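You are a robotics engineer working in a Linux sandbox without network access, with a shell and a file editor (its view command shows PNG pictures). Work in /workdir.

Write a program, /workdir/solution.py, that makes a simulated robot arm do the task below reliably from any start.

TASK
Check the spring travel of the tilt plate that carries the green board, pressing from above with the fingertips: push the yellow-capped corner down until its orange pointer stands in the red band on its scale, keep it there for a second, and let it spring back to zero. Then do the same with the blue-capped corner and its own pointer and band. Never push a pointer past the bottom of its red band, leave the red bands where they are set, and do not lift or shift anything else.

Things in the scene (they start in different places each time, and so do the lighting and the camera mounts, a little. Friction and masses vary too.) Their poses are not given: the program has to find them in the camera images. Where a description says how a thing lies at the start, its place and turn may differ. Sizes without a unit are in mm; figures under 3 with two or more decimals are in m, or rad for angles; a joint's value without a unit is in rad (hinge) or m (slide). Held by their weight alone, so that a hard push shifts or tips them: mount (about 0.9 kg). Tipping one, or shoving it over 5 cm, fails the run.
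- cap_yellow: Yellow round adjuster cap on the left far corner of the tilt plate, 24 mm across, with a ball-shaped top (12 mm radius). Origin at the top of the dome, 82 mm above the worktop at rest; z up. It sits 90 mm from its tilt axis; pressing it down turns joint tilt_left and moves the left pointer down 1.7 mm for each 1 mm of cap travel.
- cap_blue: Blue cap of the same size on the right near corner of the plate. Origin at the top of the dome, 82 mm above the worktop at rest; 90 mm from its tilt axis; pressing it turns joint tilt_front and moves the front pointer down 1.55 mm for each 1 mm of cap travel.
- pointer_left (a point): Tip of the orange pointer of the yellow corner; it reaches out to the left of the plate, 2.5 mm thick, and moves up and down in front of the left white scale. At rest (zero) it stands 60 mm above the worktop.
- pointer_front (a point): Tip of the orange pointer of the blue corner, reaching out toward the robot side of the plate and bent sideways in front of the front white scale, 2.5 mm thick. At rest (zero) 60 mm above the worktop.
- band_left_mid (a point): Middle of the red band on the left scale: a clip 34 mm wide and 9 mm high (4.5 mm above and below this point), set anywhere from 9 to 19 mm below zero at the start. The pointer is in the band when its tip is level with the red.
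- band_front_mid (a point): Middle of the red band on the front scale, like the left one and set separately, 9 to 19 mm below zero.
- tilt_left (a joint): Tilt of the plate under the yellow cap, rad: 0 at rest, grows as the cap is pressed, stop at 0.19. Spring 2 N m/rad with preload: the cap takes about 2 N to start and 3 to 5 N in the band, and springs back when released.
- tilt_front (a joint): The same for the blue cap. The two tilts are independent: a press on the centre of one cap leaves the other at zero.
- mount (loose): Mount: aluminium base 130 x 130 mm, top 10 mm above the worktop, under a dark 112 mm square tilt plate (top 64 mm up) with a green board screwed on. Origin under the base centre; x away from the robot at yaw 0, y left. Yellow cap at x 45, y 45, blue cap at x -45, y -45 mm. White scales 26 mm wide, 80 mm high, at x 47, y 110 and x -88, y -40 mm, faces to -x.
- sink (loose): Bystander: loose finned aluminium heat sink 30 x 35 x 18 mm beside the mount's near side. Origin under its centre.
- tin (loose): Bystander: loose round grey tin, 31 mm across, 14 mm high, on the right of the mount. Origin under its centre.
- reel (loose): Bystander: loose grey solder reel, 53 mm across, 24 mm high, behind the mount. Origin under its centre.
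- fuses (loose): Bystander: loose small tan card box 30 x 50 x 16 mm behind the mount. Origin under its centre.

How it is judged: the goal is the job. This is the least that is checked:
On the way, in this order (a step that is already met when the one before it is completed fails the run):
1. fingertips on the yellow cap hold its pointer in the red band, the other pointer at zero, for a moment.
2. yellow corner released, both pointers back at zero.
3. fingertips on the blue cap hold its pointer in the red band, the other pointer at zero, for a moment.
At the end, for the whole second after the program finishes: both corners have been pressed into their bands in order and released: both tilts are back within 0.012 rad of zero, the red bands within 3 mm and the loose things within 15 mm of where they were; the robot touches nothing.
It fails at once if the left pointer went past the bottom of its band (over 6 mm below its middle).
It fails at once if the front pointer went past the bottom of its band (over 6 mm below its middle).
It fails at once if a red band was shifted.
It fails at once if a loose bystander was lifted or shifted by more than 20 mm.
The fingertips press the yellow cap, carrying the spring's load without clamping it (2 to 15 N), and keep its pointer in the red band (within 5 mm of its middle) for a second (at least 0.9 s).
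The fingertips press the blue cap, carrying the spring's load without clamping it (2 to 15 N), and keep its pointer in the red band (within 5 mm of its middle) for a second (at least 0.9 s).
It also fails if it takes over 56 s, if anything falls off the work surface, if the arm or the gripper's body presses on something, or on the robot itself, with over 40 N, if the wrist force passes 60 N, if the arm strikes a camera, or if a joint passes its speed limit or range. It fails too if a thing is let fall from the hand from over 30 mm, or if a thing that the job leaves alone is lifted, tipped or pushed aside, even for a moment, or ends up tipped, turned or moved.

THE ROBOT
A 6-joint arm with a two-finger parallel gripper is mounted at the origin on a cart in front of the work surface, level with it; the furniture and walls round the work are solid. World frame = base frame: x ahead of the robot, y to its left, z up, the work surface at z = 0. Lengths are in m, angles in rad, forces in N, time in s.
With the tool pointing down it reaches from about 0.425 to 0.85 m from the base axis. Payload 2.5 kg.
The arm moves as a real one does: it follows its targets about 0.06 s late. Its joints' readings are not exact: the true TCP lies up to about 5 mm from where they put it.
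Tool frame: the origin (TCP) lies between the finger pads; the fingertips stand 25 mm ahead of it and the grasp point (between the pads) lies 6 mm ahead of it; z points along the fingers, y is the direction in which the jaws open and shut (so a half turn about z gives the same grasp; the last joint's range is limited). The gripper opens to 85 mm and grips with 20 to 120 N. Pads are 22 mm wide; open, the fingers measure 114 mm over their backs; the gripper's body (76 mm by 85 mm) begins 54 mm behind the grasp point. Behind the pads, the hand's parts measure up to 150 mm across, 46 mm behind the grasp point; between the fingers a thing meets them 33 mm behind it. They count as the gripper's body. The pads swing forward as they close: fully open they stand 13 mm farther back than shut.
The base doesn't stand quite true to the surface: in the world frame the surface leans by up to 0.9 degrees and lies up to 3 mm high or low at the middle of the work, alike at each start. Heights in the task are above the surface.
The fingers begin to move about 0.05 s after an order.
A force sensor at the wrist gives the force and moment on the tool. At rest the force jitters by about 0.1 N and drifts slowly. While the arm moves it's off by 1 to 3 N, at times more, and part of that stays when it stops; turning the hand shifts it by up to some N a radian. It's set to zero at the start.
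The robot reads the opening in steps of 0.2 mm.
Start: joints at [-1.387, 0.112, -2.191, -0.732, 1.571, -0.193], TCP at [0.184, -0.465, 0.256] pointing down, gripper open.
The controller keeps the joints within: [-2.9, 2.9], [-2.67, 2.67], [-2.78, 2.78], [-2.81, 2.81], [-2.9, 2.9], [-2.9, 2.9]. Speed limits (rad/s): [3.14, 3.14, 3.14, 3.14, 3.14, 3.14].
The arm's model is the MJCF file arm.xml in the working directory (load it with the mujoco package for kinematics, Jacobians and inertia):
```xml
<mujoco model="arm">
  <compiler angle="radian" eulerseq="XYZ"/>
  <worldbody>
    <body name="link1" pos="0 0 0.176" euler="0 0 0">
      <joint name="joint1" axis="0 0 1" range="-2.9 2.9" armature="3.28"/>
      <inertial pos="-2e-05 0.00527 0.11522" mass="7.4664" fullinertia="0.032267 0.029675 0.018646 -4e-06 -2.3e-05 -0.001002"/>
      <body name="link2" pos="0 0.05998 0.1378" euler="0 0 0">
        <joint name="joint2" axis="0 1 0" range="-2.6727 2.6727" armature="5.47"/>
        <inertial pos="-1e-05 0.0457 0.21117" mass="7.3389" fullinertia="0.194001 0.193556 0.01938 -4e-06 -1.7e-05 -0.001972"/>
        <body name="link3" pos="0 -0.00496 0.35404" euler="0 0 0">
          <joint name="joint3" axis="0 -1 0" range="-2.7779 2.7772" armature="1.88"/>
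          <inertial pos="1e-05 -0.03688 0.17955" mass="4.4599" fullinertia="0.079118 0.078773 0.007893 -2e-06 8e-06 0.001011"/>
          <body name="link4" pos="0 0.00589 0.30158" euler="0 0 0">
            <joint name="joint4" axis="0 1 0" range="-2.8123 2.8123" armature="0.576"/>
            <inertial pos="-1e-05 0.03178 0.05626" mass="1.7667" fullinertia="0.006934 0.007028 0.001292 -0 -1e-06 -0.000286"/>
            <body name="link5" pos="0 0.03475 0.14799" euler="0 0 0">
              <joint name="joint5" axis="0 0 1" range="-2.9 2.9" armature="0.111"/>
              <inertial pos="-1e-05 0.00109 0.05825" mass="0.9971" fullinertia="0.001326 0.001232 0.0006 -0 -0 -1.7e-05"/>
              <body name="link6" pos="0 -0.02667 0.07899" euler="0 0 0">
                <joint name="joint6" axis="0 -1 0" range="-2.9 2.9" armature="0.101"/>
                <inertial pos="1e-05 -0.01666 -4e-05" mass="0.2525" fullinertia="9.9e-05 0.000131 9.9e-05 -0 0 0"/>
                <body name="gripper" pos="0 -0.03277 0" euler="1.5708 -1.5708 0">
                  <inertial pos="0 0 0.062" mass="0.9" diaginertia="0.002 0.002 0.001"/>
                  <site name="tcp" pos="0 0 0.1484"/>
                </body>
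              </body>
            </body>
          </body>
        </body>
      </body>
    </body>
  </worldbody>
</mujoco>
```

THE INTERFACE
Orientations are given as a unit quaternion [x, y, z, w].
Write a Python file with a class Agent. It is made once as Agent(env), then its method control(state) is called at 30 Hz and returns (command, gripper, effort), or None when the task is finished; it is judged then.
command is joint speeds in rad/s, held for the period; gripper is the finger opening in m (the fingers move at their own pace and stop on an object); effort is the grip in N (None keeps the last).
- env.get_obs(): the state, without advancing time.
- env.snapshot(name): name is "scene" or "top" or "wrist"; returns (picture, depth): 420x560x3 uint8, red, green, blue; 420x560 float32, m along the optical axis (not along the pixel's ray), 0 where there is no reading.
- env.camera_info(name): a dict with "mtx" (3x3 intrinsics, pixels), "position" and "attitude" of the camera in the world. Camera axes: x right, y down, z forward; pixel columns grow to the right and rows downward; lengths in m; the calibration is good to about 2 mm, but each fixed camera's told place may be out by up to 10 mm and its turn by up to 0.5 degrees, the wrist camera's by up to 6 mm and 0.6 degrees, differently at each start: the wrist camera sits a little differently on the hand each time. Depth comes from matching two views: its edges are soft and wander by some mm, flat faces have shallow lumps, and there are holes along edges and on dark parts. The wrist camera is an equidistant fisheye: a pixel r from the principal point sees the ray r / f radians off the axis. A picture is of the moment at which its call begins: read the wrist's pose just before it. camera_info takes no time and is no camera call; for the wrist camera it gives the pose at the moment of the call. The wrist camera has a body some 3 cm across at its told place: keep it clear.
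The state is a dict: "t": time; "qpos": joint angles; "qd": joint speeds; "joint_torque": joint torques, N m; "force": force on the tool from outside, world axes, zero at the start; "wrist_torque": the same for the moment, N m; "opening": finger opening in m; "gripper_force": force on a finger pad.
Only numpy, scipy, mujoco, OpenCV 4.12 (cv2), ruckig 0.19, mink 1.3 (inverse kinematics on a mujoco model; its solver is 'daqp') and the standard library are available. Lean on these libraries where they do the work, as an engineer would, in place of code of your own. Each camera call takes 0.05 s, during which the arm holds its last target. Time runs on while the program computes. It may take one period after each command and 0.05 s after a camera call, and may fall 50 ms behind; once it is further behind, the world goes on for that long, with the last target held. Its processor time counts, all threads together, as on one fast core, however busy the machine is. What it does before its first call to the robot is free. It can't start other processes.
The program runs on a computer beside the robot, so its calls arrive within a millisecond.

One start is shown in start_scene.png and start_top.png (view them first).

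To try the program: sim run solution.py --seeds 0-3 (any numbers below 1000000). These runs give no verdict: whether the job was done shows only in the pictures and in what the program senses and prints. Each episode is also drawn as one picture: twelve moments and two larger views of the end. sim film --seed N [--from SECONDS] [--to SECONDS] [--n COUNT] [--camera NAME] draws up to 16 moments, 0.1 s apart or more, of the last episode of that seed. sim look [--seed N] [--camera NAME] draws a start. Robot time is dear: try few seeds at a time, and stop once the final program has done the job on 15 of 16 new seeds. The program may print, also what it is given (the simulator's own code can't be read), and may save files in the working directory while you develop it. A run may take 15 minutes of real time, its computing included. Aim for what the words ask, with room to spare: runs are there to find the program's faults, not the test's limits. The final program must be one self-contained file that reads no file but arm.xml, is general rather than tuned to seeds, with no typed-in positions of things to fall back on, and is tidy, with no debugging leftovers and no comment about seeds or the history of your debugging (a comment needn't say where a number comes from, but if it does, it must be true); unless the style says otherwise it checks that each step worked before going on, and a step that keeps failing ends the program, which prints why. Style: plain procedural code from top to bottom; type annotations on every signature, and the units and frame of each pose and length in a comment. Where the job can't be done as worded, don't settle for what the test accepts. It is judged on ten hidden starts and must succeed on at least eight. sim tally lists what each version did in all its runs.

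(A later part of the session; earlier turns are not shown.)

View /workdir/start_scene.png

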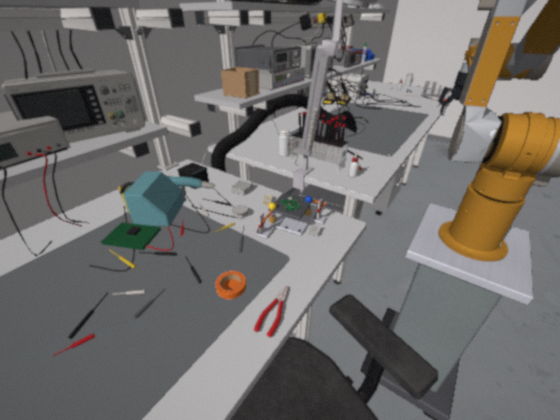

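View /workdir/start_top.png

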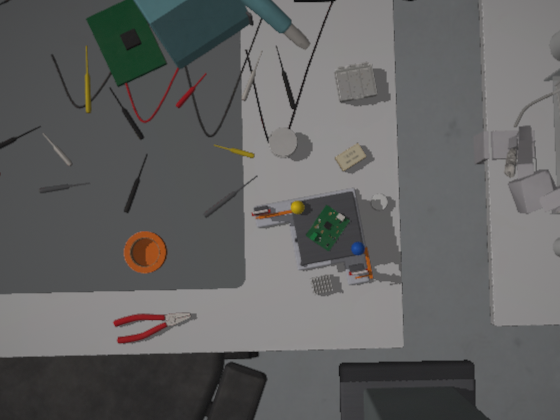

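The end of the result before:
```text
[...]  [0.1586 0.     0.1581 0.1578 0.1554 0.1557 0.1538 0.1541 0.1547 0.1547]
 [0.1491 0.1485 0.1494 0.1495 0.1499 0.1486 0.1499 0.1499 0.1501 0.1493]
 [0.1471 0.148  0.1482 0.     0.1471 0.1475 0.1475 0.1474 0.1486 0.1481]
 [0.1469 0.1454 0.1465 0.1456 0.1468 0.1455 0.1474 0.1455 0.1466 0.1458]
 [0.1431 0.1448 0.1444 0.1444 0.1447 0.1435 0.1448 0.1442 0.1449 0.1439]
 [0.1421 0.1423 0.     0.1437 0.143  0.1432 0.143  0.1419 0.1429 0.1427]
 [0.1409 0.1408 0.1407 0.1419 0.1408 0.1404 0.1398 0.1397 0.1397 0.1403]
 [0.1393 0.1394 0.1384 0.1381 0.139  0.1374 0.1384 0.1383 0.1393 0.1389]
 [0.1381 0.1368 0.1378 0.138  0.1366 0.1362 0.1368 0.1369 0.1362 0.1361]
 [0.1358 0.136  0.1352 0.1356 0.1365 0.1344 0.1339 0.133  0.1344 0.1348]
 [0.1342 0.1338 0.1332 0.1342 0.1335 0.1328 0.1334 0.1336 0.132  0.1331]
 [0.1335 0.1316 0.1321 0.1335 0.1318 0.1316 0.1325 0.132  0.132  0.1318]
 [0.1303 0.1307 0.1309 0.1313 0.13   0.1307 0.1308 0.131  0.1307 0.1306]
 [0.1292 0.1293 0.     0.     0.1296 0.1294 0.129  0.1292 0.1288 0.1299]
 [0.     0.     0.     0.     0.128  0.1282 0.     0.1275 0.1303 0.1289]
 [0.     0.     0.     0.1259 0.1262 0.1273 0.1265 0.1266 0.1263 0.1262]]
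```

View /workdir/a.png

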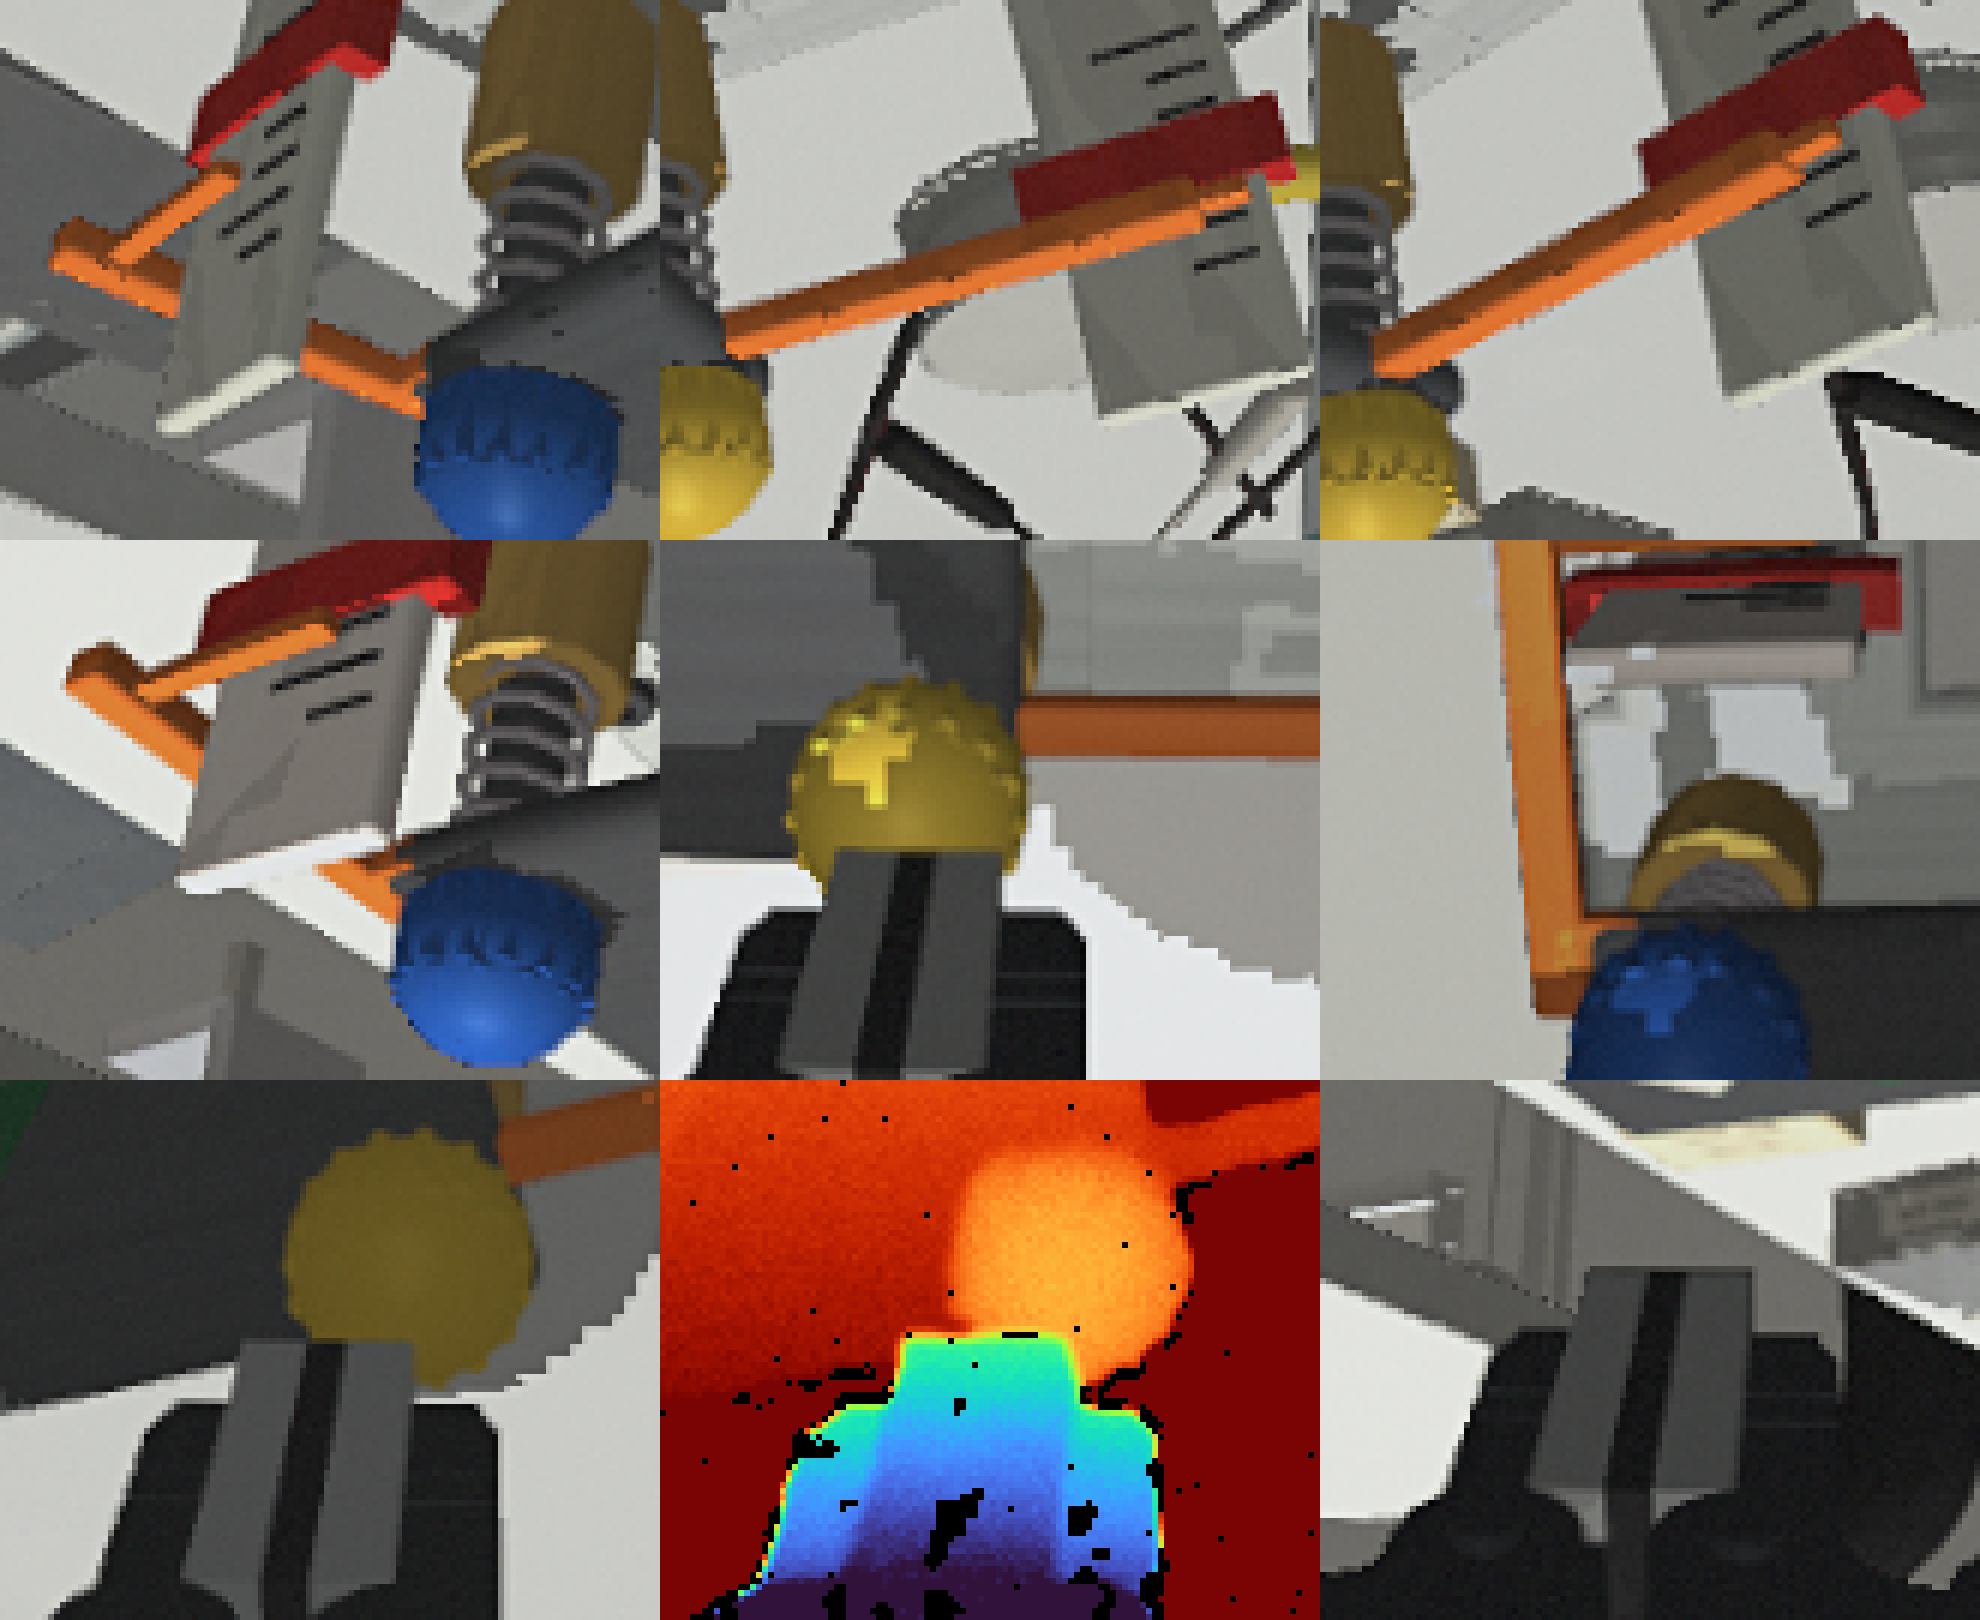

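```bash
cd /workdir; cat > cal.py <<'E'
import pickle,cv2,numpy as np,itertools
from scipy.spatial.transform import Rotation as Rot
from scipy.optimize import least_squares
from scipy.sparse import lil_matrix
G0=dict(capr=12.3,capz0=64,capz1=71,lx=38,lw=2.5,lh=2,ly1=110,lty=118,ltw=1.5,lz=60,
 fy=-61,fw=2.5,fh=2,fx0=-100,fx=-95,ftw=1.5,fty=-33,fz=60,lbx=44,lbd=7,fbx=-91,lby=110,fby=-40,bt=2)
names=list(G0)
def box(x,y,z): return np.array(list(itertools.product(x,y,z)),float)
A=np.linspace(0,2*np.pi,24,endpoint=False)
def ring(r,z): return np.c_[r*np.cos(A),r*np.sin(A),np.full(len(A),z)]
def parts(g,b):
    cap=np.vstack([ring(g['capr'],g['capz0']),ring(g['capr'],g['capz1'])]+[ring(12*np.cos(e),70+12*np.sin(e)) for e in np.radians([15,30,45,60,75,89])])
    pm=lambda c,h:(c-h,c+h)
    def band(x,y,d):
        z=pm(60-d,4.5)
        return [box((x,x+g['bt']),pm(y,17),z),box((x,x+g['lbd']),(y+13,y+17),z),box((x,x+g['lbd']),(y-17,y-13),z)]
    return dict(yellow=[cap+[45,45,0]],blue=[cap-[45,45,0]],
      orange=[box(pm(g['lx'],g['lw']),(54,g['ly1']),pm(g['lz'],g['lh'])),box(pm(g['lx'],g['ltw']),(100,g['lty']),pm(60,1.25)),
              box((g['fx0'],-48),pm(g['fy'],g['fw']),pm(g['fz'],g['fh'])),box(pm(g['fx'],g['ftw']),(g['fy'],g['fty']),pm(60,1.25))],
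      red=band(g['lbx'],g['lby'],b[0])+band(g['fbx'],g['fby'],b[1]))
def masks(im):
    h=cv2.cvtColor(im,cv2.COLOR_RGB2HSV);H=h[...,0];ok=(h[...,1]>110)&(h[...,2]>30)
    return dict(red=ok&((H<6)|(H>172)),orange=ok&(H>=6)&(H<18),yellow=ok&(H>=22)&(H<35),blue=ok&(H>100)&(H<120))
def rays(uv,K):
    p=(uv-K[:2,2])/K[0,0];r=np.linalg.norm(p,axis=1,keepdims=True)+1e-9;return p*np.tan(r)/r
def edges(m,ex):
    v,u=np.nonzero((m[:,1:]!=m[:,:-1])&~ex[:,1:]&~ex[:,:-1]);v2,u2=np.nonzero((m[1:]!=m[:-1])&~ex[1:]&~ex[:-1]);return np.r_[np.c_[u+.5,v],np.c_[u2,v2+.5]]
def sd(P,pts):
    p=P[:,:2]/P[:,2:];h=p[cv2.convexHull(p.astype(np.float32),returnPoints=False)[:,0]];e=np.roll(h,-1,0)-h
    n=np.c_[e[:,1],-e[:,0]];n/=np.linalg.norm(n,axis=1,keepdims=True)+1e-15
    return (pts@n.T-(n*h).sum(1)).max(1)
def res(V,x,pp,split=False):
    R=V['R']@Rot.from_rotvec(x[3:]/100).as_matrix();t=V['t']+V['R']@x[:3];o={}
    for c,pts in V['e'].items(): o[c]=np.min([sd(P@R.T+t,pts) for P in pp[c]],0)*325/(1+(pts**2).sum(1))**.75
    return o if split else np.concatenate(list(o.values()))
def gate(V,x,pp,w):
    V['e']=V['all'];r=res(V,x,pp,True);V['e']={c:V['all'][c][abs(r[c])<w] for c in r}
def load(files):
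  Vs=[]
  for k,f in enumerate(files):
    y,b,yaw,log=pickle.load(open(f,'rb'))
    for n,s,i,im,dp in log:
        if f.startswith('d1') and n not in 'bde' or (f=='d1_1.pkl' and n=='b'):continue
        m=masks(im);K=i['mtx'];Rc=Rot.from_quat(i['attitude']).as_matrix();c=(y+b)/2;c[2]=0;Rm=Rot.from_euler('z',yaw).as_matrix()
        R=Rc.T@Rm;t=Rc.T@(c-i['position'])*1e3
        v,u=np.nonzero(m['blue']&(dp>0)&(dp<.35));P=np.c_[rays(np.c_[u,v],K),np.ones(len(u))]*dp[v,u,None]*1e3
        if f=='d1_0.pkl' and n=='b':continue
        p=np.median(P,0);p+=8*p/np.linalg.norm(p);t=p-R@[-45,-45,71]
        fing=cv2.dilate(((dp>0)&(dp<.158)&(np.arange(420)[:,None]>235)).astype(np.uint8),np.ones((7,7)))>0
        od=cv2.dilate(m['orange'].astype(np.uint8),np.ones((3,3)))>0
        Vs.append(dict(k=k,n=n,im=im,dp=dp,K=K,R=R,t=t,Rc=Rc,pc=i['position'],all={c:rays(edges(m[c],fing|od if c=='red' else fing),K) for c in m}))
  return Vs
def draw(V,x,pp):
    im=cv2.resize(V['im'][...,::-1],None,fx=4,fy=4,interpolation=0);R=V['R']@Rot.from_rotvec(x[3:]/100).as_matrix();t=V['t']+V['R']@x[:3];U=[]
    for c in pp:
        for P in pp[c]:
            P=P@R.T+t;r=np.linalg.norm(P[:,:2],axis=1,keepdims=True);uv=(P[:,:2]/r*np.arctan2(r,P[:,2:])*V['K'][0,0]+V['K'][:2,2]+.5)*4-.5
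            cv2.polylines(im,[np.round(cv2.convexHull(uv.astype(np.float32))*4).astype(np.int32)],True,(0,255,0),1,cv2.LINE_AA,2);U.append(uv)
    o=[]
    for ids in((0,2,3,6),(1,4,5,9)):
        u=np.vstack([U[i] for i in ids]);c=((u.max(0)+u.min(0))/2).astype(int);o.append(cv2.getRectSubPix(im,(560,480),(float(c[0]),float(c[1]))))
    return np.hstack(o)
if __name__=='__main__':
    files=['d2_0.pkl','d2_1.pkl','d2_2.pkl','d1_0.pkl','d1_1.pkl'];Vs=load(files);ng=len(names);nb=2*len(files)
    z=np.r_[list(G0.values()),np.full(nb,14.),np.zeros(6*len(Vs))]
    un=lambda z:(dict(zip(names,z[:ng])),z[ng:ng+nb].reshape(-1,2),z[ng+nb:].reshape(-1,6))
    def f(z):
        g,B,X=un(z);pp=[parts(g,b) for b in B];return np.concatenate([np.r_[res(V,x,pp[V['k']]),x[3:]*.3] for V,x in zip(Vs,X)])
    for w,s in((14,3),(8,1.5),(4,.7),(2.5,.5),(2,.5)):
        g,B,X=un(z)
        for V,x in zip(Vs,X):gate(V,x,parts(g,B[V['k']]),w)
        N=[sum(map(len,V['e'].values()))+3 for V in Vs];S=np.zeros((sum(N),len(z)),bool);S[:,:ng]=1;a=0
        for j,(V,n) in enumerate(zip(Vs,N)):S[a:a+n,ng+2*V['k']:ng+2*V['k']+2]=1;S[a:a+n,ng+nb+6*j:ng+nb+6*j+6]=1;a+=n
        z=least_squares(f,z,jac_sparsity=S,loss='cauchy',f_scale=s,max_nfev=25,x_scale='jac').x
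        g,B,X=un(z);print({k:round(v,2) for k,v in g.items()},B.round(2).tolist(),np.median(abs(f(z))))
    print(np.c_[[V['k'] for V in Vs],X].round(2))
    pickle.dump((g,B,X),open('cal.pkl','wb'))
    D=[draw(Vs[j],X[j],parts(g,B[Vs[j]['k']])) for j in (1,2,4,5,7,11,18,20)]
    cv2.imwrite('a.png',np.hstack([np.vstack(D[:4]),np.vstack(D[4:])]))
E
time python cal.py
```

View /workdir/a.png

```text
{'capr': np.float64(11.53), 'capz0': np.float64(64.73), 'capz1': np.float64(71.41), 'lx': np.float64(38.93), 'lw': np.float64(2.83), 'lh': np.float64(1.85), 'ly1': np.float64(114.89), 'lty': np.float64(121.87), 'ltw': np.float64(1.23), 'lz': np.float64(61.4), 'fy': np.float64(-59.16), 'fw': np.float64(2.63), 'fh': np.float64(1.85), 'fx0': np.float64(-100.86), 'fx': np.float64(-94.7), 'ftw': np.float64(1.22), 'fty': np.float64(-31.24), 'fz': np.float64(59.96), 'lbx': np.float64(45.73), 'lbd': np.float64(5.91), 'fbx': np.float64(-89.12), 'lby': np.float64(110.37), 'fby': np.float64(-40.13), 'bt': np.float64(0.53)} [[16.68, 18.81], [17.73, 10.95], [11.27, 13.04], [23.33, 11.6], [20.33, 14.35]] 0.37011299132548436
{'capr': np.float64(11.54), 'capz0': np.float64(64.8), 'capz1': np.float64(71.41), 'lx': np.float64(39.45), 'lw': np.float64(2.64), 'lh': np.float64(2.07), 'ly1': np.float64(114.81), 'lty': np.float64(121.0), 'ltw': np.float64(1.28), 'lz': np.float64(60.91), 'fy': np.float64(-58.97), 'fw': np.float64(2.63), 'fh': np.float64(1.93), 'fx0': np.float64(-100.84), 'fx': np.float64(-94.64), 'ftw': np.float64(1.24), 'fty': np.float64(-31.19), 'fz': np.float64(60.19), 'lbx': np.float64(46.77), 'lbd': np.float64(5.67), 'fbx': np.float64(-88.96), 'lby': np.float64(110.54), 'fby': np.float64(-40.17), 'bt': np.float64(0.66)} [[18.38, 18.96], [19.07, 11.14], [12.06, 13.24], [25.0, 11.96], [22.26, 14.76]] 0.32472898371845577
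{'capr': np.float64(11.48), 'capz0': np.float64(64.71), 'capz1': np.float64(71.41), 'lx': np.float64(39.74), 'lw': np.float64(2.61), 'lh': np.float64(2.1), 'ly1': np.float64(114.83), 'lty': np.float64(120.9), 'ltw': np.float64(1.28), 'lz': np.float64(60.61), 'fy': np.float64(-58.92), 'fw': np.float64(2.63), 'fh': np.float64(2.03), 'fx0': np.float64(-100.82), 'fx': np.float64(-94.61), 'ftw': np.float64(1.27), 'fty': np.float64(-31.19), 'fz': np.float64(60.24), 'lbx': np.float64(46.88), 'lbd': np.float64(5.65), 'fbx': np.float64(-88.95), 'lby': np.float64(110.44), 'fby': np.float64(-40.14), 'bt': np.float64(0.77)} [[18.96, 18.95], [19.53, 11.16], [12.29, 13.27], [25.34, 12.0], [23.65, 14.7]] 0.30275430846619317
{'capr': np.float64(11.44), 'capz0': np.float64(64.67), 'capz1': np.float64(71.41), 'lx': np.float64(39.95), 'lw': np.float64(2.61), 'lh': np.float64(2.11), 'ly1': np.float64(114.84), 'lty': np.float64(120.9), 'ltw': np.float64(1.28), 'lz': np.float64(60.41), 'fy': np.float64(-58.89), 'fw': np.float64(2.62), 'fh': np.float64(2.07), 'fx0': np.float64(-100.8), 'fx': np.float64(-94.6), 'ftw': np.float64(1.28), 'fty': np.float64(-31.18), 'fz': np.float64(60.26), 'lbx': np.float64(46.85), 'lbd': np.float64(5.65), 'fbx': np.float64(-88.94), 'lby': np.float64(110.36), 'fby': np.float64(-40.11), 'bt': np.float64(0.8)} [[19.12, 18.94], [19.69, 11.17], [12.39, 13.29], [25.36, 12.01], [23.91, 14.66]] 0.2842901726712348
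{'capr': np.float64(11.4), 'capz0': np.float64(64.63), 'capz1': np.float64(71.41), 'lx': np.float64(40.16), 'lw': np.float64(2.61), 'lh': np.float64(2.11), 'ly1': np.float64(114.83), 'lty': np.float64(120.87), 'ltw': np.float64(1.31), 'lz': np.float64(60.25), 'fy': np.float64(-58.86), 'fw': np.float64(2.62), 'fh': np.float64(2.08), 'fx0': np.float64(-100.8), 'fx': np.float64(-94.6), 'ftw': np.float64(1.28), 'fty': np.float64(-31.14), 'fz': np.float64(60.28), 'lbx': np.float64(46.72), 'lbd': np.float64(5.65), 'fbx': np.float64(-88.93), 'lby': np.float64(110.26), 'fby': np.float64(-40.08), 'bt': np.float64(0.8)} [[19.11, 18.95], [19.7, 11.18], [12.39, 13.32], [25.17, 12.03], [23.67, 14.67]] 0.27352431384728587
[[ 0.    0.68 -0.77  0.31  1.07  0.46 -0.87]
 [ 0.    1.29 -1.28  0.33  1.05  0.48 -1.02]
 [ 0.    0.42 -0.64  0.51  1.15  0.33 -0.56]
 [ 0.   -0.05 -0.4   0.7   1.69  0.07 -0.83]
 [ 0.    0.07 -0.44  1.21  1.58  0.02 -0.73]
 [ 0.    0.45 -0.84  0.61  0.67  0.92 -0.97]
 [ 1.    0.78  0.37  0.86  1.68  0.07  0.06]
 [ 1.    0.71  0.31  0.78  1.5   0.15 -0.04]
 [ 1.   -0.03  0.42  1.54  1.35  0.1  -0.06]
 [ 1.    0.11  0.71  2.36  1.93 -0.17 -0.49]
 [ 1.   -0.01  0.4   1.78  1.61  0.25 -0.54]
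 [ 1.    1.33  0.51  2.1   1.56  2.17 -0.65]
 [ 2.    0.68 -0.97  0.15  0.36  0.43  0.09]
 [ 2.    0.88 -0.68 -0.04  0.55  0.63  0.04]
 [ 2.    0.57 -1.02  0.27  0.36  0.8  -0.17]
 [ 2.   -0.5  -0.19 -0.09  0.76  0.71  0.09]
 [ 2.   -0.34 -0.4   0.2   0.78  0.16  0.27]
 [ 2.    3.12  2.1   3.53  1.    3.06  0.01]
 [ 3.   -0.1  -0.7   1.    0.87  0.07 -0.56]
 [ 3.    3.16  0.21  1.32  1.45  1.23 -0.5 ]
 [ 4.   -0.19  0.52  0.8   2.25  0.33 -0.8 ]
 [ 4.    0.32  0.27  1.07  0.95  0.54 -0.86]]

real	2m13.368s
user	2m52.123s
sys	0m0.649s
```

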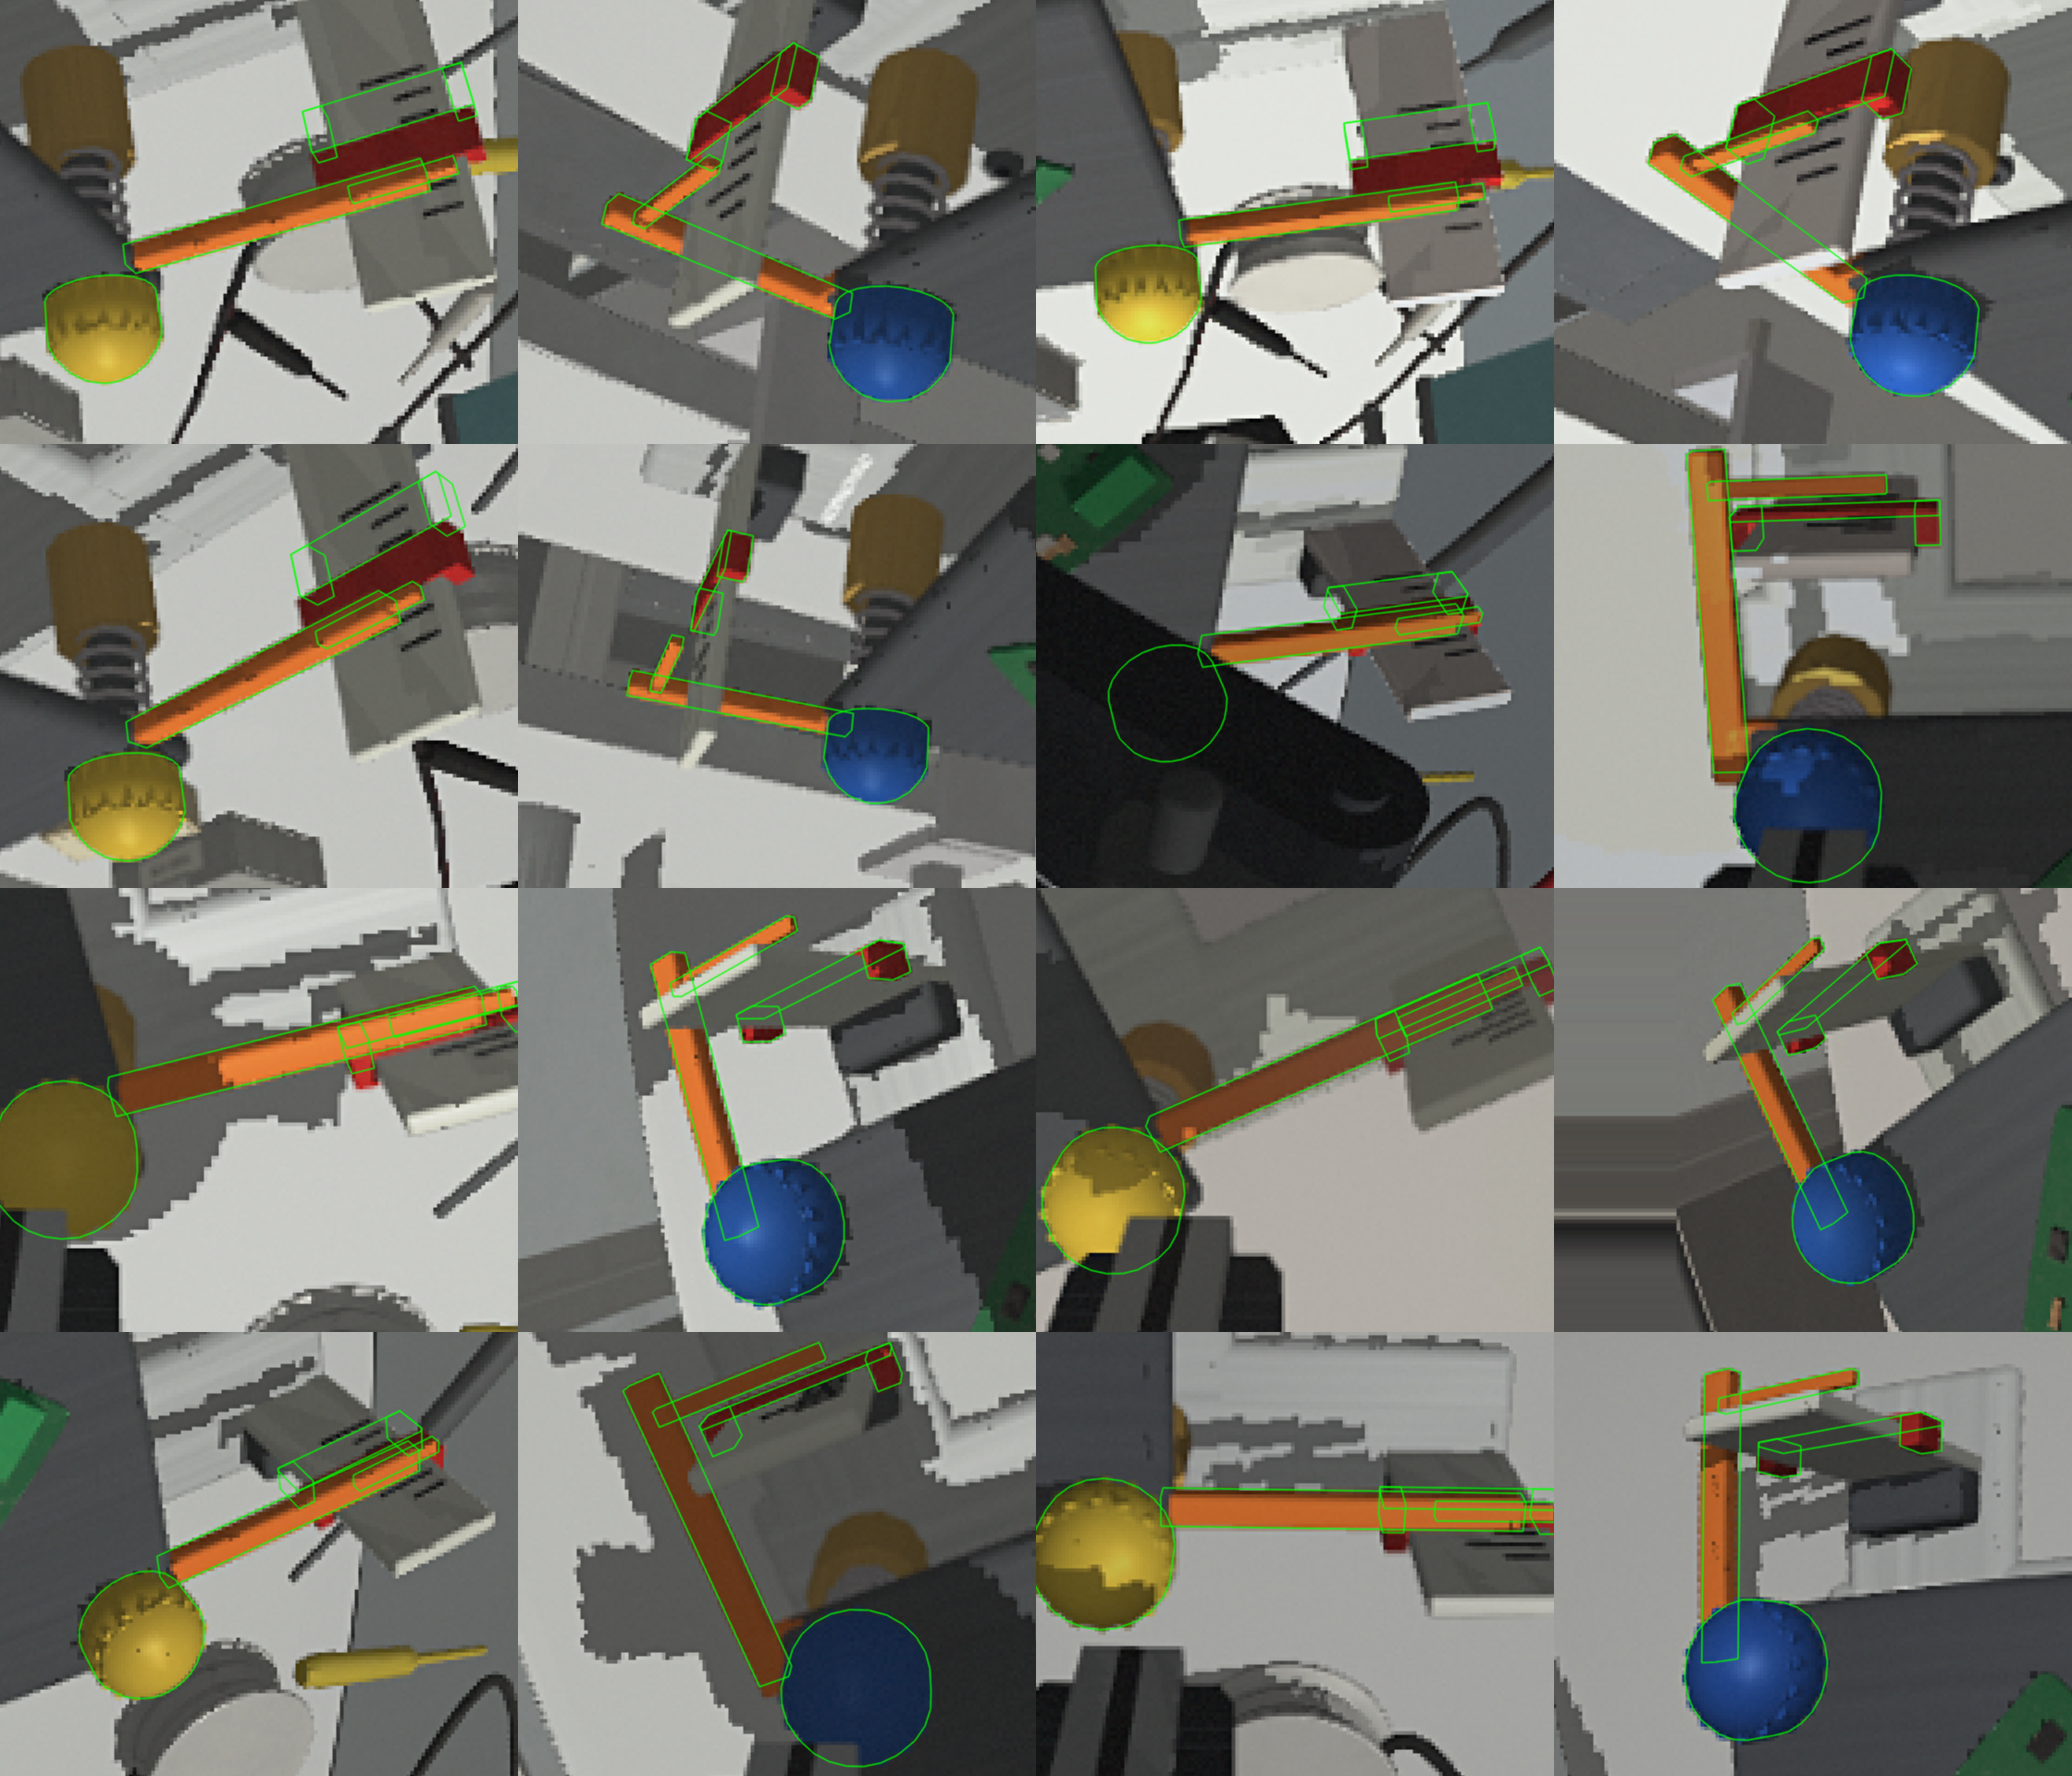

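```bash
cd /workdir; python - <<'E'
s=open('cal.py').read()
s=s.replace("lx=38,lw=2.5,lh=2,ly1=110,lty=118,ltw=1.5","lx=40.4,lw=2.6,lh=2.1,ly1=115,lty=121,ltw=1.3").replace("capr=12.3,capz0=64","capr=11.5,capz0=64.6").replace("lbx=44,lbd=7,fbx=-91","lbx=46,lbd=5.7,fbx=-89").replace("bt=2","bt=.9").replace("fy=-61","fy=-59").replace("fty=-33","fty=-31")
s=s.replace("    un=lambda","""    g0,B0,X0=pickle.load(open('cal.pkl','rb'));B0[:,0]=[10,11,12.4,16,14];z=np.r_[list(G0.values()),B0.ravel(),X0.ravel()]
    for k in range(5):
        j=[j for j,V in enumerate(Vs) if V['k']==k][0];V=dict(Vs[j]);v,u=np.nonzero(masks(V['im'])['red']);V['e']={'red':rays(np.c_[u,v],V['K'])}
        ds=np.arange(7,22,.5);z[ng+2*k]=ds[np.argmax([(res(V,X0[j],parts(G0,[d,B0[k,1]]))<0).sum() for d in ds])]
    print(z[ng:ng+nb])
    un=lambda""").replace("((14,3),(8,1.5),(4,.7),(2.5,.5),(2,.5))","((4,1),(2.5,.5),(2,.5),(2,.5))").replace("round(v,2)","round(float(v),2)").replace("max_nfev=25","max_nfev=40").replace("open('cal.pkl','wb')","open('cal2.pkl','wb')")
open('cal.py','w').write(s)
E
time python cal.py
```

View /workdir/a.png

```text
[ 9.5        18.94599474 10.         11.18121114 12.         13.31746533
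 17.         12.02949536 11.         14.67169484]
{'capr': 11.37, 'capz0': 64.6, 'capz1': 71.0, 'lx': 40.39, 'lw': 2.63, 'lh': 2.1, 'ly1': 114.8, 'lty': 120.84, 'ltw': 1.32, 'lz': 60.07, 'fy': -58.83, 'fw': 2.62, 'fh': 2.01, 'fx0': -100.85, 'fx': -94.63, 'ftw': 1.26, 'fty': -31.07, 'fz': 60.27, 'lbx': 46.07, 'lbd': 5.43, 'fbx': -88.9, 'lby': 109.81, 'fby': -40.09, 'bt': 0.78} [[9.18, 19.03], [9.89, 11.25], [12.02, 13.39], [14.64, 12.21], [12.93, 14.87]] 0.28634337962883843
{'capr': 11.37, 'capz0': 64.61, 'capz1': 71.0, 'lx': 40.41, 'lw': 2.62, 'lh': 2.11, 'ly1': 114.84, 'lty': 120.87, 'ltw': 1.32, 'lz': 60.09, 'fy': -58.8, 'fw': 2.62, 'fh': 2.07, 'fx0': -100.8, 'fx': -94.59, 'ftw': 1.28, 'fty': -31.09, 'fz': 60.29, 'lbx': 46.1, 'lbd': 5.54, 'fbx': -88.89, 'lby': 109.8, 'fby': -40.05, 'bt': 0.81} [[9.18, 18.97], [9.87, 11.22], [12.03, 13.38], [15.52, 12.17], [12.9, 14.7]] 0.2716938234398763
{'capr': 11.37, 'capz0': 64.62, 'capz1': 71.0, 'lx': 40.42, 'lw': 2.62, 'lh': 2.11, 'ly1': 114.85, 'lty': 120.89, 'ltw': 1.32, 'lz': 60.09, 'fy': -58.79, 'fw': 2.62, 'fh': 2.08, 'fx0': -100.79, 'fx': -94.57, 'ftw': 1.28, 'fty': -31.09, 'fz': 60.29, 'lbx': 46.1, 'lbd': 5.56, 'fbx': -88.88, 'lby': 109.81, 'fby': -40.05, 'bt': 0.81} [[9.18, 18.97], [9.87, 11.22], [12.03, 13.39], [15.82, 12.21], [12.86, 14.7]] 0.2657284338649605
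{'capr': 11.37, 'capz0': 64.62, 'capz1': 71.0, 'lx': 40.42, 'lw': 2.62, 'lh': 2.11, 'ly1': 114.87, 'lty': 120.9, 'ltw': 1.32, 'lz': 60.09, 'fy': -58.78, 'fw': 2.62, 'fh': 2.08, 'fx0': -100.77, 'fx': -94.56, 'ftw': 1.28, 'fty': -31.09, 'fz': 60.3, 'lbx': 46.1, 'lbd': 5.56, 'fbx': -88.87, 'lby': 109.84, 'fby': -40.06, 'bt': 0.82} [[9.17, 18.97], [9.86, 11.21], [12.04, 13.4], [15.91, 12.23], [12.83, 14.69]] 0.2651381289910182
[[ 0.    0.67 -0.83  0.28  1.06  0.48 -0.92]
 [ 0.    1.23 -1.23  0.35  1.05  0.49 -1.  ]
 [ 0.    0.43 -0.76  0.45  1.14  0.38 -0.68]
 [ 0.   -0.32 -0.68  0.2   1.34  0.51 -0.87]
 [ 0.   -0.04 -0.8   0.85  1.08  0.3  -0.85]
 [ 0.    0.33 -1.09  0.81  0.25  1.   -1.06]
 [ 1.    0.63  0.48  0.88  1.78  0.16  0.09]
 [ 1.    0.49  0.44  0.83  1.58  0.28 -0.07]
 [ 1.   -0.15  0.46  1.51  1.45  0.23 -0.13]
 [ 1.   -0.19  0.37  1.8   1.42  0.39 -0.56]
 [ 1.   -0.17  0.11  1.43  1.16  0.6  -0.63]
 [ 1.    1.42  0.12  2.23  1.12  1.98 -0.81]
 [ 2.    0.62 -0.82  0.14  0.55  0.45  0.36]
 [ 2.    0.92 -0.6  -0.1   0.72  0.63  0.32]
 [ 2.    0.47 -0.79  0.28  0.65  0.77  0.41]
 [ 2.   -0.75  0.12 -0.11  1.25  0.96  0.26]
 [ 2.   -0.56 -0.21  0.13  1.1   0.35  0.42]
 [ 2.    3.67  1.69  3.84  0.33  2.07  0.1 ]
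 [ 3.   -0.21 -0.48  1.09  1.08  0.04 -0.31]
 [ 3.    3.48 -0.21  1.45  0.88  0.61 -0.52]
 [ 4.   -0.4   0.26  0.41  1.88  0.77 -0.9 ]
 [ 4.   -0.07  0.35  1.17  1.07  1.01 -0.87]]

real	2m52.804s
user	3m43.170s
sys	0m0.553s
```

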